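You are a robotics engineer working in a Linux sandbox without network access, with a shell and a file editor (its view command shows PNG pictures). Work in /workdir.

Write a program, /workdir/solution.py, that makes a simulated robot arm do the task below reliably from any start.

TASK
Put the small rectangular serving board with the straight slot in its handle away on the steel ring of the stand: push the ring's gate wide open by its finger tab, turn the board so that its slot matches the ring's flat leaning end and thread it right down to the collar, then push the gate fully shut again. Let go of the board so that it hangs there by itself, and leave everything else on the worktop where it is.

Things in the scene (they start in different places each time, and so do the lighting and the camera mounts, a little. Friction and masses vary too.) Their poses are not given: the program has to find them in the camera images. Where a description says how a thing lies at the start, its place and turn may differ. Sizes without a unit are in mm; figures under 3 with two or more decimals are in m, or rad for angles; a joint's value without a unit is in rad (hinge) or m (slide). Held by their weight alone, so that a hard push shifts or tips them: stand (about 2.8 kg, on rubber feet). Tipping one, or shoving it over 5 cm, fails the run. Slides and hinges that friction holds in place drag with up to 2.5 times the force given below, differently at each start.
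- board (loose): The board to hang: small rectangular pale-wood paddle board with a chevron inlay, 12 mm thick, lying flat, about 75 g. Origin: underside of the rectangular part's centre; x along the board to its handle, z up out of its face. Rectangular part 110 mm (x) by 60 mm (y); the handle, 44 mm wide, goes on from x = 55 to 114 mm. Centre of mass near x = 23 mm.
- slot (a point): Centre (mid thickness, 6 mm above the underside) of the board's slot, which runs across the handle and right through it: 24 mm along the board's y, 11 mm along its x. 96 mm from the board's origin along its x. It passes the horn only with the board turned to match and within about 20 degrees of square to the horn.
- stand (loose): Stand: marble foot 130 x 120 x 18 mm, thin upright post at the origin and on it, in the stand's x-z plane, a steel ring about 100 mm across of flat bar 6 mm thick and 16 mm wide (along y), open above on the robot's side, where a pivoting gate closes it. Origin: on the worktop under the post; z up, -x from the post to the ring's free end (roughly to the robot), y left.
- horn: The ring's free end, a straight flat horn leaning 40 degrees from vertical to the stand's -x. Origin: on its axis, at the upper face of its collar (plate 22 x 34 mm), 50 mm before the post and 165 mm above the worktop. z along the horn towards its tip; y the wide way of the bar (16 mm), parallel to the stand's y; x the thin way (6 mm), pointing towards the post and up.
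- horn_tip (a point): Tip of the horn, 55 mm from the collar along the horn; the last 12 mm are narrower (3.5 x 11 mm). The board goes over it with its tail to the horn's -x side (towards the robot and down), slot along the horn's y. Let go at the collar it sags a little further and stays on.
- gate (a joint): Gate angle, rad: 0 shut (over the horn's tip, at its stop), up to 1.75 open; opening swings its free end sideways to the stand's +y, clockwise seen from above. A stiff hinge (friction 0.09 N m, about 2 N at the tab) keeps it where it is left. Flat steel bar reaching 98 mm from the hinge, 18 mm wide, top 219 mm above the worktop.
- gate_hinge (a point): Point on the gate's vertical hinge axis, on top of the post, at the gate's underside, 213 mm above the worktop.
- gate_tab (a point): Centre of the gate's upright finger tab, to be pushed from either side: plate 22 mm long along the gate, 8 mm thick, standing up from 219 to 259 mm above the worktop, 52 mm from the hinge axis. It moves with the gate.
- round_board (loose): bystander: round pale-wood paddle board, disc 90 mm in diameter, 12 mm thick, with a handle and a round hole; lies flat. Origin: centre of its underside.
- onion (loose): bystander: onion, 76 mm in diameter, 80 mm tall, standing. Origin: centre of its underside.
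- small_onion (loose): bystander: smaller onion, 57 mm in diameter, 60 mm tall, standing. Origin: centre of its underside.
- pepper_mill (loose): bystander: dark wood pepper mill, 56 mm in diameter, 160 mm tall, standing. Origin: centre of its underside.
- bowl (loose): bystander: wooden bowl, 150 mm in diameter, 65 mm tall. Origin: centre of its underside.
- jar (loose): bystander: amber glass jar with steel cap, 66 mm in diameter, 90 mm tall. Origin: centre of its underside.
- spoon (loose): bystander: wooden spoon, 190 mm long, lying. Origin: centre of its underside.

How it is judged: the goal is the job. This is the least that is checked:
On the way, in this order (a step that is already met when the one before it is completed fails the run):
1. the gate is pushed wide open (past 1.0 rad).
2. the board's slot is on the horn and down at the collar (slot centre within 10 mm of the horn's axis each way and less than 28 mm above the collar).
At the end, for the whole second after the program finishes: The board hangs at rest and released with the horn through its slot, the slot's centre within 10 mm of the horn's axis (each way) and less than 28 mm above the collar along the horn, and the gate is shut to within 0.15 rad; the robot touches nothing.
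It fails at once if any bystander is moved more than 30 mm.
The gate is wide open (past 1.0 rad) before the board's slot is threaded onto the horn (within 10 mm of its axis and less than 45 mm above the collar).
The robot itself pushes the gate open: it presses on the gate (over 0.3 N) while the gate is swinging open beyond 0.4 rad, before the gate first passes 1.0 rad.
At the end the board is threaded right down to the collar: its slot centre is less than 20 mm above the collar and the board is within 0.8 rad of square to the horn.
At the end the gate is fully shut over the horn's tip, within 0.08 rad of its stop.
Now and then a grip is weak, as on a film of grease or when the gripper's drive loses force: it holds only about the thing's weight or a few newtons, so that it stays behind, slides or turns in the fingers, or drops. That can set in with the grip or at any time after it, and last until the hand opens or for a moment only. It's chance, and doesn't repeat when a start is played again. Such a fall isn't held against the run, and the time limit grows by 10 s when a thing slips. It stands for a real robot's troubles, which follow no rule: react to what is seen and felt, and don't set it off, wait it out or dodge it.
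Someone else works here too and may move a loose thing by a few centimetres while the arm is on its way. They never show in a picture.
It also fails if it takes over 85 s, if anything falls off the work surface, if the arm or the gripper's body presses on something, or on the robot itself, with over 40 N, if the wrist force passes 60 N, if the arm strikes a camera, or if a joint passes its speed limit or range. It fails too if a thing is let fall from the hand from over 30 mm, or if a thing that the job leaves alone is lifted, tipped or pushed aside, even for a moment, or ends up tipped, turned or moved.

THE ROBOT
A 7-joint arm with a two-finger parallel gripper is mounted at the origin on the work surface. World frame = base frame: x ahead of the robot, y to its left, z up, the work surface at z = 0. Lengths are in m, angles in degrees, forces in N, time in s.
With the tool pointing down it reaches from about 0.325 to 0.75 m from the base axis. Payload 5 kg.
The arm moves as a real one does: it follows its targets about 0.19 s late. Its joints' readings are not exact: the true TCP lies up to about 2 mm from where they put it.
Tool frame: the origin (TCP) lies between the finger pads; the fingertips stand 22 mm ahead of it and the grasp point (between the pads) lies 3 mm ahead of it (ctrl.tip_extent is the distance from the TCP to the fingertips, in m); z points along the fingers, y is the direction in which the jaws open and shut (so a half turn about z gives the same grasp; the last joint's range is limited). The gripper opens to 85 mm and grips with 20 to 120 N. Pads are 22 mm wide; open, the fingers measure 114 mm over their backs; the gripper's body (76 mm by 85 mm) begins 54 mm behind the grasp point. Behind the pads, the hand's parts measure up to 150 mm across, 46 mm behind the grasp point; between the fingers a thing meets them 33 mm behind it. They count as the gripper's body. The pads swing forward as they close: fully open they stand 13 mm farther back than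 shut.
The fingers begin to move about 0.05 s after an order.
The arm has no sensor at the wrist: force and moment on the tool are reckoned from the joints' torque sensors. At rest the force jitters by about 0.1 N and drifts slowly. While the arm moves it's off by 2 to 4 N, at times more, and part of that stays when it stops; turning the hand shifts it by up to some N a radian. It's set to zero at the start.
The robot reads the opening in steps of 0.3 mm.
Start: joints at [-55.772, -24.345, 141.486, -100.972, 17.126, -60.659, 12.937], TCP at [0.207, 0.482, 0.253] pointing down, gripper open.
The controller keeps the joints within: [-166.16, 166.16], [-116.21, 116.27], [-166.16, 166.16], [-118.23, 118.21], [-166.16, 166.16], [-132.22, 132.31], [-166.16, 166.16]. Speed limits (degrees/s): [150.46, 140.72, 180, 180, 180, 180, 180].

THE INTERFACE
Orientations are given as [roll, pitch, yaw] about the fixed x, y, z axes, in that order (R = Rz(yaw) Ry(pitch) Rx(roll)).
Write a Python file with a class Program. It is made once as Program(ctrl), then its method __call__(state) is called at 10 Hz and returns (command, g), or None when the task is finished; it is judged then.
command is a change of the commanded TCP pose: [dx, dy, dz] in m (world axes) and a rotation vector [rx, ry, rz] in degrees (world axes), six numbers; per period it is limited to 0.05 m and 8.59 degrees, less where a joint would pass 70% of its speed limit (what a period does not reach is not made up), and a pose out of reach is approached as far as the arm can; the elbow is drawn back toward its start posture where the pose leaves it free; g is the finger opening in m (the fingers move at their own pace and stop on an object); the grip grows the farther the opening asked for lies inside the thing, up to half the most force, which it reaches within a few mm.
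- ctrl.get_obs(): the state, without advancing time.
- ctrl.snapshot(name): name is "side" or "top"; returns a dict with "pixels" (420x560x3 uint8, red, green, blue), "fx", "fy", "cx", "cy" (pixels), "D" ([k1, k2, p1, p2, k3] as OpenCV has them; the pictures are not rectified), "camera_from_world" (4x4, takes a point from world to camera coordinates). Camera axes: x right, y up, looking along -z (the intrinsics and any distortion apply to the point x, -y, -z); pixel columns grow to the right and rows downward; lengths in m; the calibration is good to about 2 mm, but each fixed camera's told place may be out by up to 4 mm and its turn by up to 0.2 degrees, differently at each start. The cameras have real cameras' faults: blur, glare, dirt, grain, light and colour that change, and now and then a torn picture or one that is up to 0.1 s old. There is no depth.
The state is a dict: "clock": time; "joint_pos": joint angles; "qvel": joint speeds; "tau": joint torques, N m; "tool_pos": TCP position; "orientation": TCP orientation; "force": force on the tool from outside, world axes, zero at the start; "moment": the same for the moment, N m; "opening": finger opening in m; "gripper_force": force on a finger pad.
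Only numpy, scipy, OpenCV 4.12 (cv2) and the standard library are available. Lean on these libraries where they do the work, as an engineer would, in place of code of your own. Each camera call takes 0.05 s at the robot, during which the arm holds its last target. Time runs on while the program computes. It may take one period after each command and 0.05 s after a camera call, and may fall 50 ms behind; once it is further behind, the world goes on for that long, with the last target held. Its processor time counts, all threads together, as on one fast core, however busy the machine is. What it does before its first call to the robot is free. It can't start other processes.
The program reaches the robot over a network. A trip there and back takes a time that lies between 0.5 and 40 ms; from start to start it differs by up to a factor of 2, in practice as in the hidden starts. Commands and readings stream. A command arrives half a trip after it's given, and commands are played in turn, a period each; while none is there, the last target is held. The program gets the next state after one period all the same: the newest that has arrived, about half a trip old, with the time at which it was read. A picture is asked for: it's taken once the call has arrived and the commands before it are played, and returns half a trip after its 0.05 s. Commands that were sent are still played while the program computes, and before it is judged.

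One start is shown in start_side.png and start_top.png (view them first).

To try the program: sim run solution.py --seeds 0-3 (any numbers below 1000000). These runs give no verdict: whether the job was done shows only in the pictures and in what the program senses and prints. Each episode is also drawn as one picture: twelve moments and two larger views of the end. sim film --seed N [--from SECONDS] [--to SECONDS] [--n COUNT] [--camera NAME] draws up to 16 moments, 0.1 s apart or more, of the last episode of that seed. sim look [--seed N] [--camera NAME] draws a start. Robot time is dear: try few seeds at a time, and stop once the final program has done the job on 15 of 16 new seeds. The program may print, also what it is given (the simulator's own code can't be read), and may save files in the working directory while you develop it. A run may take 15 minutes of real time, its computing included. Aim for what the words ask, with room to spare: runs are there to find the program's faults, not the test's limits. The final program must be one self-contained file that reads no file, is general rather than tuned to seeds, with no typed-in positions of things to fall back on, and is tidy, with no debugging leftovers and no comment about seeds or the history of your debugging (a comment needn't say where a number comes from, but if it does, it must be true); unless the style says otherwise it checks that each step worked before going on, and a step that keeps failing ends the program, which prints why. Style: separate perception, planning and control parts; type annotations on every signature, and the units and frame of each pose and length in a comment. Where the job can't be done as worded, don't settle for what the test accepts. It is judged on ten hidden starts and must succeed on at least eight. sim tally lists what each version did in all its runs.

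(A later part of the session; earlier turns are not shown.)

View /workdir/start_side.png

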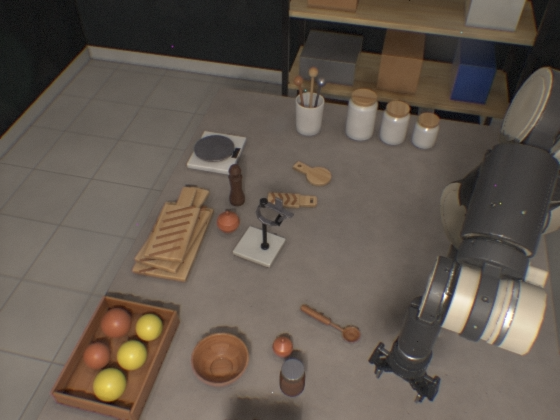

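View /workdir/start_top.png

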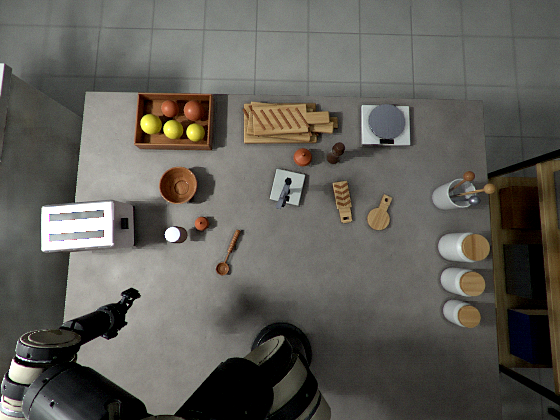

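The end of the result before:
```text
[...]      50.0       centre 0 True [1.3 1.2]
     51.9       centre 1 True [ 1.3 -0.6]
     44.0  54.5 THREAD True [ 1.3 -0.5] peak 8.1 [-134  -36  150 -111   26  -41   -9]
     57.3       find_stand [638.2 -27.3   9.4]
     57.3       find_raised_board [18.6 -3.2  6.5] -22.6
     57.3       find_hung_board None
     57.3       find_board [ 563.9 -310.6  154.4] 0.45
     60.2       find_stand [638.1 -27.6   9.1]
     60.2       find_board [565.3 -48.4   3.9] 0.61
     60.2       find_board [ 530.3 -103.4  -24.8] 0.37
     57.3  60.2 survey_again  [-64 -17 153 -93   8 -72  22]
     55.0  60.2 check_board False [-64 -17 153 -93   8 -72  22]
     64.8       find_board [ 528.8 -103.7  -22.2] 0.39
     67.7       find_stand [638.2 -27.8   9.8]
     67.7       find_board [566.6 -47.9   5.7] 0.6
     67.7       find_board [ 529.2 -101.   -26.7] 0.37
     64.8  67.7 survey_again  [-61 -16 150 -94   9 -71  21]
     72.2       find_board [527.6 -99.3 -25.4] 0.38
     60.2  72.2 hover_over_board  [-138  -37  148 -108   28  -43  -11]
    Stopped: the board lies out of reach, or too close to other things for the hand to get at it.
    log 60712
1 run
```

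```bash
cd /workdir && cat dev/big.py; python3 - <<E
import pickle
L=pickle.load(open('dev/runs/60712.pkl','rb'))
print([(i,f[0]) for i,f in enumerate(L['fits'])]); print([(i,l[0]) for i,l in enumerate(L['looks'])])
import numpy as np
print(np.linalg.inv(L['looks'][-1][3])[:3,3])
E
cat dev/hung.py; cat dev/stress.py
```

```text
import sys,pickle,cv2,numpy as np
L=pickle.load(open('/workdir/dev/runs/%s.pkl'%sys.argv[1],'rb'));t=[]
for k in sys.argv[2:]:
    n,im,uv,faces,hid=L['fits'][int(k)]
    c=(uv.min(0)+uv.max(0))/2;o=np.round(c-40).astype(int);z=im[o[1]:o[1]+80,o[0]:o[0]+80]
    z=cv2.resize(z,None,fx=8,fy=8,interpolation=cv2.INTER_CUBIC);z0=z.copy();q=np.round(((uv-o+.5)*8-.5)*16).astype('i4')
    for sp,l in faces:
        if cv2.contourArea(q[sp],True)<0:cv2.polylines(z,[q[sp]],True,(0,255,0),1,shift=4)
    t.append(np.vstack([z0,z]))
cv2.imwrite('/workdir/dev/z.png',np.hstack(t)[...,::-1])
[(0, 2), (1, 2), (2, 2), (3, 3), (4, 4), (5, 5), (6, 6), (7, 7), (8, 8), (9, 9), (10, 9), (11, 10), (12, 10), (13, 11), (14, 13), (15, 13), (16, 13), (17, 14), (18, 16), (19, 16), (20, 16), (21, 17)]
[(0, '  0.0'), (1, '  0.0'), (2, '  4.3'), (3, ' 11.3'), (4, ' 22.4'), (5, ' 27.9'), (6, ' 29.4'), (7, ' 37.0'), (8, ' 44.0'), (9, ' 57.3'), (10, ' 57.3'), (11, ' 60.2'), (12, ' 60.2'), (13, ' 64.8'), (14, ' 67.7'), (15, ' 67.7'), (16, ' 72.2')]
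[0.36664712 1.04749493 1.30138768]
import sys,pickle,glob,os;sys.path.insert(0,'/workdir')
import solution as S
from solution import *
np.set_printoptions(precision=2,suppress=True,linewidth=220)
class C:
    def snapshot(s,n):return s.d
rec=[];mt=cv2.matchTemplate
def spy(a,p,m,mask=None):
    r=mt(a,p,m,mask=mask)
    if mask is not None:rec.append((np.nan_to_num(r,posinf=0).max(),(mask*(p>.5)).sum()/(p>.5).sum()))
    return r
cv2.matchTemplate=spy
c=C();e=Perception(c)
for f in sorted(glob.glob('/workdir/dev/runs/*.pkl'),key=os.path.getmtime):
    D=pickle.load(open(f,'rb'))
    if 'thread' not in D or 'looks' not in D:continue
    l=D['looks'][-2];c.d=dict(l[2],pixels=l[1]);v=e.look();v.from_world=l[3];v.eye=inv(l[3])[:3,3]
    st=e.find_stand(v,1.48,D['thread'][-1][1],[(e.hand,l[4])]);rec.clear()
    if st is not None:h=e.find_hung_board(v,st,(e.hand,l[4]));print(os.path.basename(f),l[0],h and round(h*1e3,1),np.array(rec)[:,0].max().round(2))
import sys,pickle,glob,os,importlib,multiprocessing as mp;sys.path[:0]=['/workdir','/workdir/dev']
import v27,solution as S
from solution import *
cv2.setNumThreads(1);np.set_printoptions(precision=1,suppress=True,linewidth=220)
class C:
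    def snapshot(s,n):return s.d[n]
def one(f):
    D=pickle.load(open(f,'rb'));out=[]
    if 'thread' not in D or 'looks' not in D:return out
    c=C();c.d=dict(top=dict(D['looks'][0][2],pixels=D['looks'][0][1]),side=dict(D['looks'][1][2],pixels=D['looks'][1][1]))
    e=Perception(c);st0,b0,_=e.survey(0.);old=v27.Perception(c);by=e.bystanders['side'].copy();bg=D['looks'][1][1].astype('f4');v0=e.look()
    lab,n=ndimage.label(by&(v0.silhouette((lambda m:(m.add_prism('a',rectangle(250,720,420),0,1),m)[1])(Mesh()).__class__ and (M:=Mesh(),M.add_prism('a',rectangle(250,720,420),0,1))[0] and (M,np.eye(4))))) if 0 else ndimage.label(by)
    obs=[(i,ndimage.center_of_mass(lab==i)) for i in range(1,n+1) if 150<(lab==i).sum()<2200];obs=[o for o in obs if 150<o[1][0]<380 and 200<o[1][1]<400]
    g=min(HANGING_GRIPS,key=lambda g:np.abs(g.tool()-D['thread'][0][2]).sum());rng=np.random.default_rng(0)
    for j,l in enumerate(D['looks']):
        t=float(l[0]);s=min(D['log'],key=lambda x:abs(x[1]['clock']-t))[1]
        held=t>0 and abs(s['opening']-.058)<.003 and l[4][2,3]>.17;hung=j==len(D['looks'])-2 and D['log'][-2][0]=='shut_gate'
        if not(held or hung):continue
        c.d['side']=dict(l[2],pixels=l[1]);v=e.look();v.from_world=l[3];v.eye=inv(l[3])[:3,3];hand=(e.hand,l[4]);e.bystanders['side']=by
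        if held:
            b=l[4]@inv(g.tool());m=lambda P:P.measure_grip(v,b,b@g.pivot(),hand)[0]
        else:
            st=e.find_stand(v,1.48,st0,[hand]);m=lambda P:P.find_hung_board(v,st,hand)
        ref,o=m(e),m(old);fm=lambda x:None if x is None else np.array([x*1e3]).ravel()
        if ref is None:out.append((os.path.basename(f),t,'held' if held else 'hung',None,fm(o)));continue
        B=pose(*ref)@b if held else on_horn(st,ref,-.39)
        front=ndimage.binary_erosion(v.silhouette((e.board,B)))|v.silhouette(hand);base=v.image.copy();ctr=v.project(transform(B,np.array([.07,0,.006])));en,eo=[],[]
        for k in range(10):
            i,cm=obs[rng.integers(len(obs))];d=np.round(ctr[::-1]-cm+rng.normal(0,11,2)).astype(int);mk=np.roll(lab==i,d,(0,1))
            gain=np.median(base[150:380,200:400],(0,1))/np.median(bg[150:380,200:400],(0,1));a=(mk*(1-cv2.GaussianBlur(front.astype('f4'),(0,0),.6)))[...,None]
            v.image=(base*(1-a)+a*gain*np.roll(bg,d,(0,1))).astype('f4');e.bystanders['side']=by|mk
            for P,E in((e,en),(old,eo)):x=m(P);E.append(99 if x is None else np.linalg.norm(x-ref)*1e3)
        out.append((os.path.basename(f),t,'held' if held else 'hung',fm(ref),fm(o),'new',np.sort(en)[-3:],'old',np.sort(eo)[-3:]))
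    return out
with mp.Pool(4) as P:
    for o in P.map(one,sorted(glob.glob('/workdir/dev/runs/*.pkl'),key=os.path.getmtime)):
        for x in o:print(*x)
```

```bash
cd /workdir && python3 dev/big.py 60712 10 11 12
```

View /workdir/dev/z.png

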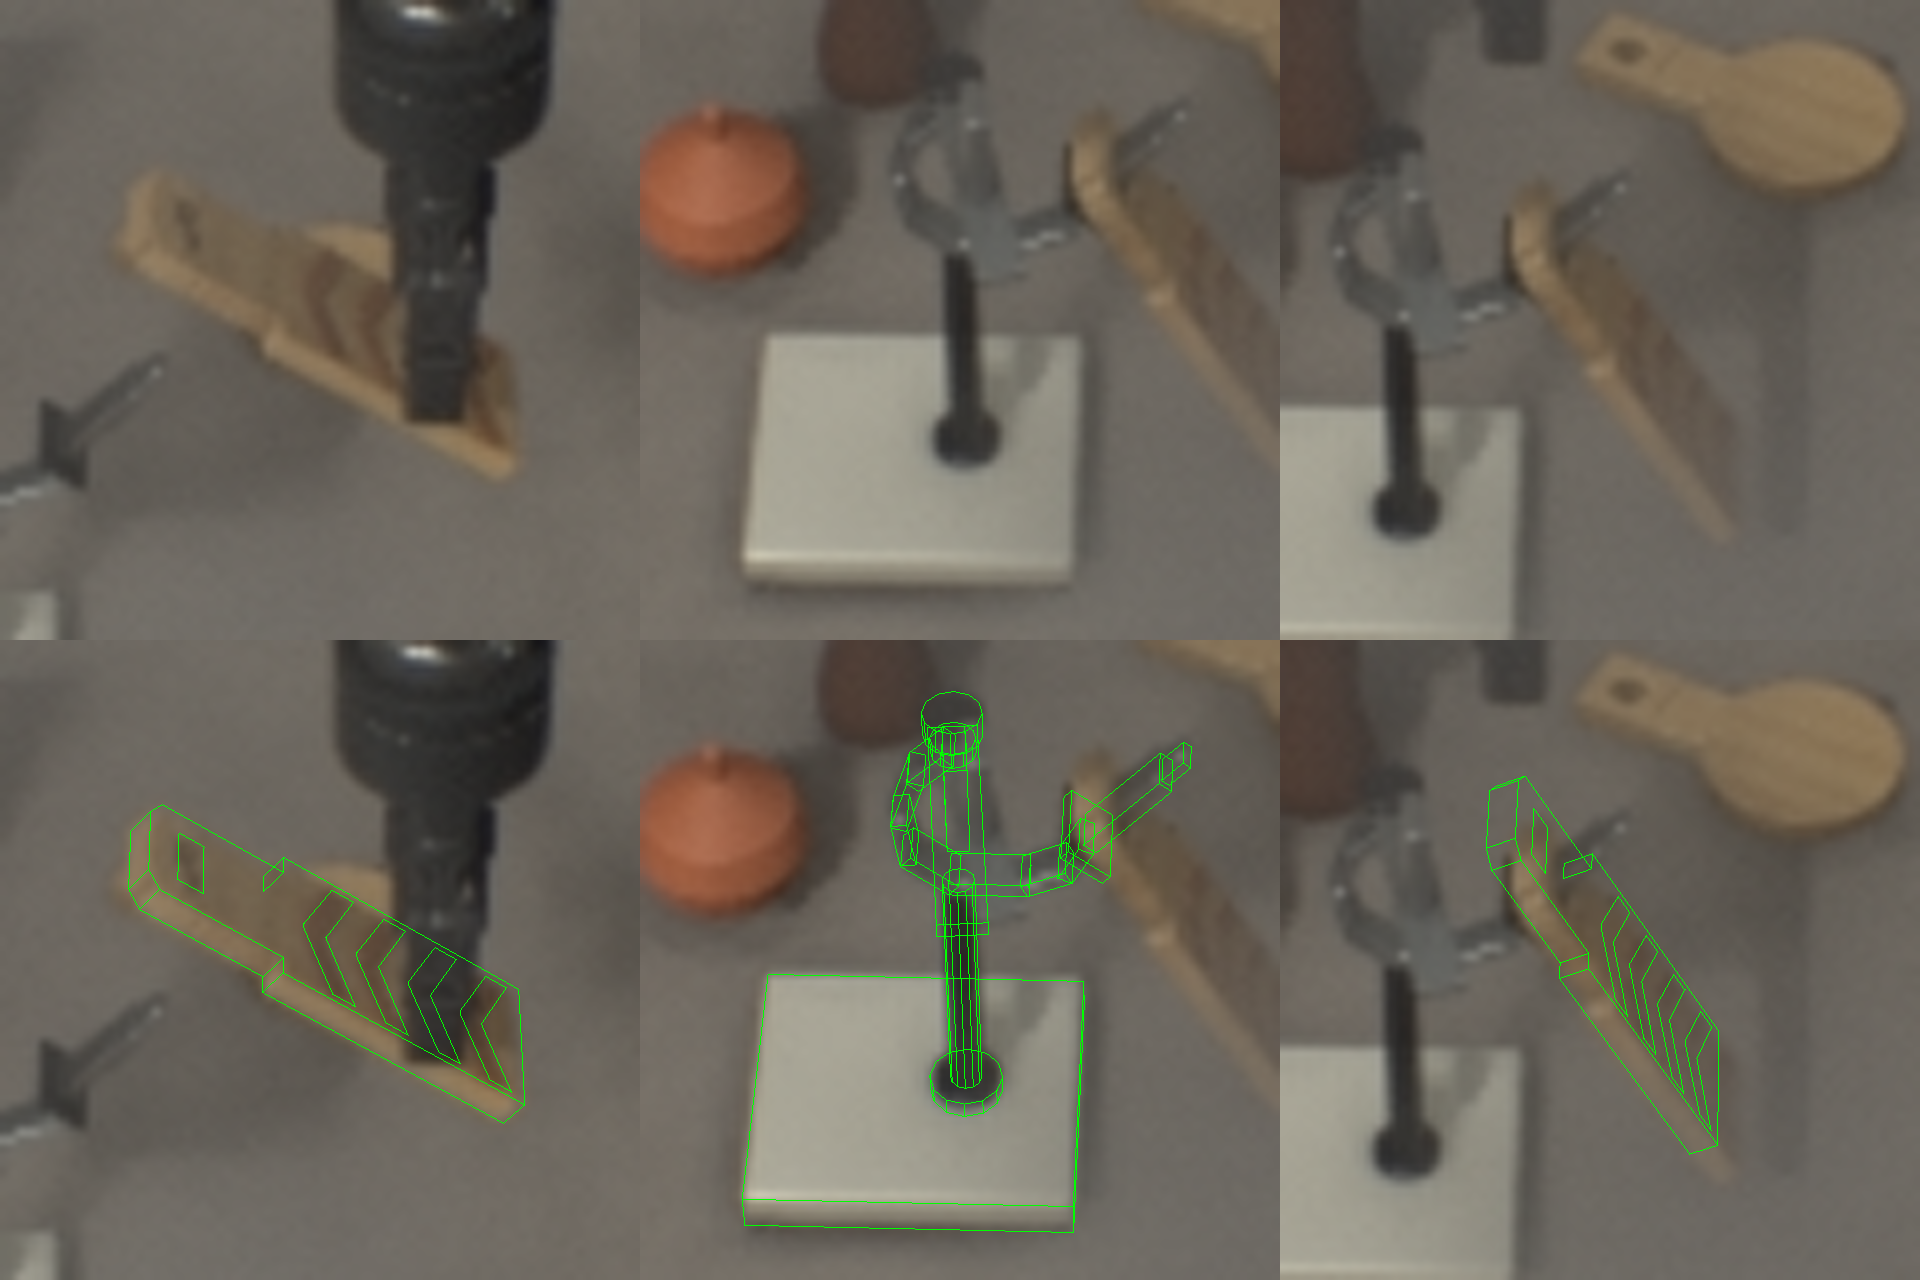

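```bash
cd /workdir && cp solution.py dev/v33.py && PYTHONPATH=dev python3 - <<'E'
from ed import *
s=open('/workdir/solution.py').read()
i=s.index('    def find_raised_board');j=s.index('    def measure_grip')
rep(s[i:j],'''    def find_raised_board(self, view: View, board: Array, slides: Array, pivot: Array, pitches: Array,
                          hand: Part, least_score: float) -> tuple[Array, float] | None:
        """How a board off the worktop differs from pose `board`: its shift (m, world) and its pitch.

        It may have moved by up to each of `slides` (n, 3; m, world) either way, and turned about
        `pivot`'s y by one of `pitches`. Returns None if nothing there matches it with `least_score`.
        """
        hidden = view.silhouette(hand)
        in_pivot = inv(pivot) @ board
        slot = (board @ SLOT)[:3, 3]
        shares = np.indices((21,) * len(slides)).reshape(len(slides), -1).T / 10 - 1  # of each slide
        offsets = np.round(view.project(slot + shares @ slides) - view.project(slot)).astype(int)  # pixels
        reach = np.abs(offsets).max()
        warm = np.clip(view.warmth(), 0, 0.8).astype(np.float32)
        shades = np.array([0.0] + [{"inlay": 1.5, "slot": 0.5}.get(n, 1.0) for n in self.board.names[1:]], np.float32)
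        matches = []
        for pitch in pitches:
            frame = pivot @ pose(pitch=pitch) @ in_pivot
            patch = Patch(view, self.board, frame, hidden)
            pattern = cv2.GaussianBlur(patch.coverage(frame) @ shades, (0, 0), view.blur)
            # Where other wood lies behind it, warmth does not tell whether the board is there.
            telling = ndimage.binary_dilation(pattern > 0.5, iterations=5) & patch.visible
            telling &= ~self.bystanders[view.name][patch.window]
            correlation = cv2.matchTemplate(np.pad(pattern, reach), warm[patch.window], cv2.TM_CCOEFF_NORMED,
                                            mask=telling.astype(np.float32))
            scores = np.nan_to_num(correlation, posinf=0, neginf=0)[tuple(reach - offsets.T[::-1])]
            scores -= 0.1 * np.sum(shares ** 2, axis=1)  # large shifts are less likely
            scores *= min(1, 5 * patch.visible[pattern > 0.5].mean())  # a sliver beside the hand would match anything
            matches.append((scores.max(), pitch, *shares[scores.argmax()]))
        score, *rough = max(matches)
        if score < least_score:
            return None

        def place(x: Array) -> Array:
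            return pose(*(rough + x)[1:] @ slides) @ pivot @ pose(pitch=rough[0] + x[0]) @ in_pivot
        found = rough + refine(view, self.board, place, (0.015, *0.001 / np.linalg.norm(slides, axis=1)), hidden)
        return found[1:] @ slides, float(found[0])

''')
rep('''        droops = np.radians(np.arange(-30, 130, 6))
        seen = self.find_raised_board(view, pivot, board, droops, hand, 7, self.FAINT_SCORE)
''','''        slot = (board @ SLOT)[:3, 3]
        sight = slot - view.eye
        across = np.linalg.svd(sight[None])[2][1:]  # two unit vectors square to the line of sight
        droops = np.radians(np.arange(-30, 130, 6))
        seen = self.find_raised_board(view, board, 0.018 * across, pivot, droops, hand, self.FAINT_SCORE)
''')
rep('''        shift, droop = seen
        slot = (board @ SLOT)[:3, 3]
''','''        shift, droop = seen
''')
rep('''        sight = slot - view.eye
        moved -= sight''','''        moved -= sight''')
i=s.index('        board = on_horn(stand, HORN_LENGTH / 3, 0)');j=s.index('\n\n# ----------------------------------------------------------------------------- planning')
rep(s[i:j],'''        middle, axis = HORN_LENGTH / 3, (stand @ HORN)[:3, 2]
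        board = on_horn(stand, middle, 0)
        sags = np.radians(np.arange(-45, 1, 5))
        seen = self.find_raised_board(view, board, 0.028 * axis[None], board @ SLOT, sags, hand, self.FAINT_SCORE)
        return None if seen is None else middle + float(seen[0] @ axis)
''')
save()
E
cat > dev/hung2.py <<'E'
import sys,pickle,glob,os,multiprocessing as mp;sys.path[:0]=['/workdir','/workdir/dev']
import v33,solution as S,builtins
from solution import *
cv2.setNumThreads(1);np.set_printoptions(precision=1,suppress=True,linewidth=220)
class C:
    def snapshot(s,n):return s.d[n]
rec=[]
def mx(*a,**k):
    r=builtins.max(*a,**k)
    if len(a)==1 and isinstance(a[0],list) and sys._getframe(1).f_code.co_name=='find_raised_board':rec.append(round(float(r[0]),2))
    return r
S.max=mx
def one(f):
    D=pickle.load(open(f,'rb'));out=[]
    if 'thread' not in D or 'looks' not in D:return out
    c=C();c.d=dict(top=dict(D['looks'][0][2],pixels=D['looks'][0][1]),side=dict(D['looks'][1][2],pixels=D['looks'][1][1]))
    e=Perception(c);st0,b0,_=e.survey(0.);old=v33.Perception(c);old.bystanders=e.bystanders
    g=min(HANGING_GRIPS,key=lambda g:np.abs(g.tool()-D['thread'][0][2]).sum())
    tt=D['log'][D['thread'][-1][0]][1]['clock'];neg=[];first=True
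    fm=lambda x:None if x is None else np.array([x*1e3]).ravel()
    for j,l in enumerate(D['looks']):
        if j==0:continue
        t=float(l[0]);s=min(D['log'],key=lambda x:abs(x[1]['clock']-t))[1]
        if np.linalg.norm(inv(l[3])[:3,3]-inv(D['looks'][1][3])[:3,3])>.1:continue
        held=t>0 and abs(s['opening']-.058)<.003 and l[4][2,3]>.17;hung=t>tt+1 and first and not held
        c.d['side']=dict(l[2],pixels=l[1]);v=e.look();v.from_world=l[3];v.eye=inv(l[3])[:3,3];hand=(e.hand,l[4])
        if held:
            b=l[4]@inv(g.tool());a=fm(e.measure_grip(v,b,b@g.pivot(),hand)[0]);out+=['held',rec[-1],a,fm(old.measure_grip(v,b,b@g.pivot(),hand)[0])]
        elif hung:
            first=False;st=e.find_stand(v,1.48,st0,[hand]);a=fm(e.find_hung_board(v,st,hand));out+=['HUNG',rec[-1],a,fm(old.find_hung_board(v,st,hand))]
        elif t<tt:
            e.find_hung_board(v,st0,hand);neg.append(rec[-1])
    return [os.path.basename(f),*out,'neg',max(neg)]
with mp.Pool(4) as P:
    for o in P.map(one,sorted(glob.glob('/workdir/dev/runs/*.pkl'),key=os.path.getmtime)):
        if o:print(*o)
E
OMP_NUM_THREADS=1 python3 dev/hung2.py
```

```text
50885.pkl held 0.93 [-0.9 -1.7 -2.6] [-0.9 -1.7 -2.6] HUNG 0.89 [3.8] [-1.6] neg 0.22
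75601.pkl held 0.96 [ 4.4 -1.4 -1.9] [ 4.4 -1.7 -1.9] HUNG 0.9 [5.6] [6.2] neg 0.21
10283.pkl held 0.9 [-1.  -3.4 -1.9] [-1.  -3.4 -1.9] HUNG 0.9 [2.6] [3.6] neg 0.17
76448.pkl held 0.94 [-4.2 -1.2 -3.6] [-4.2 -1.1 -3.6] HUNG 0.91 [1.2] [3.8] neg 0.45
62303.pkl held 0.94 [-1.4 -1.8 -2.4] [-1.4 -1.8 -2.4] HUNG 0.91 [5.3] [4.8] neg 0.09
61557.pkl held 0.87 [ 1.5 -0.1 -2.6] [ 1.5 -0.1 -2.6] HUNG 0.88 [3.7] [4.2] neg 0.14
9414.pkl held 0.97 [-0.8 -1.7 -2.5] [-0.6 -1.6 -2.5] HUNG 0.93 [4.6] [4.2] neg 0.34
26892.pkl held 0.95 [ 1.7 -0.1 -2.5] [ 1.6 -0.1 -2.5] HUNG 0.21 None None neg 0.31
45182.pkl held 0.95 [-5.5  0.8 -4.3] [-5.4  1.  -4.4] held 0.96 None None held 0.94 [ 0.  -2.6 -2. ] [ 0.  -2.7 -2. ] HUNG 0.92 [0.7] [0.7] neg 0.48
36535.pkl held 0.96 [-2.5  2.3 -4. ] [-2.5  2.3 -4. ] held 0.96 [-3.1  2.9 -4.3] [-3.1  2.8 -4.3] HUNG 0.9 [5.2] [4.8] neg 0.15
46033.pkl held 0.92 [-0.1  0.9 -2.5] [-0.1  0.9 -2.5] HUNG 0.89 [3.7] [5.8] neg 0.2
35279.pkl held 0.96 [ 1.7  0.4 -2.5] [ 1.7  0.4 -2.6] held 0.97 [ 1.1 -0.2 -2.4] [ 1.1 -0.1 -2.5] HUNG 0.92 [4.7] [4.9] neg 0.3
77877.pkl held 0.94 [ 0.5 -3.2 -1.9] [ 0.5 -3.2 -1.9] HUNG 0.93 [3.3] [4.3] neg 0.28
16121.pkl held 0.97 [ 1.   1.1 -2.6] [ 1.1  1.1 -2.6] HUNG 0.91 [5.] [4.9] neg 0.35
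94632.pkl held 0.93 [-1.1 -4.9 -1.7] [-1.1 -4.9 -1.7] HUNG 0.9 [1.5] [2.3] neg 0.35
39989.pkl held 0.86 [ 0.4 -0.5 -2.5] [ 0.5 -0.5 -2.5] neg 0.19
63384.pkl held 0.97 [ 0.2 -4.8 -0. ] [ 0.2 -4.8 -0. ] HUNG 0.93 [5.4] [5.2] neg 0.17
60712.pkl held 0.9 [ 1.6  0.2 -2.4] [ 1.6  0.1 -2.3] HUNG 0.73 [6.4] None neg 0.63
```

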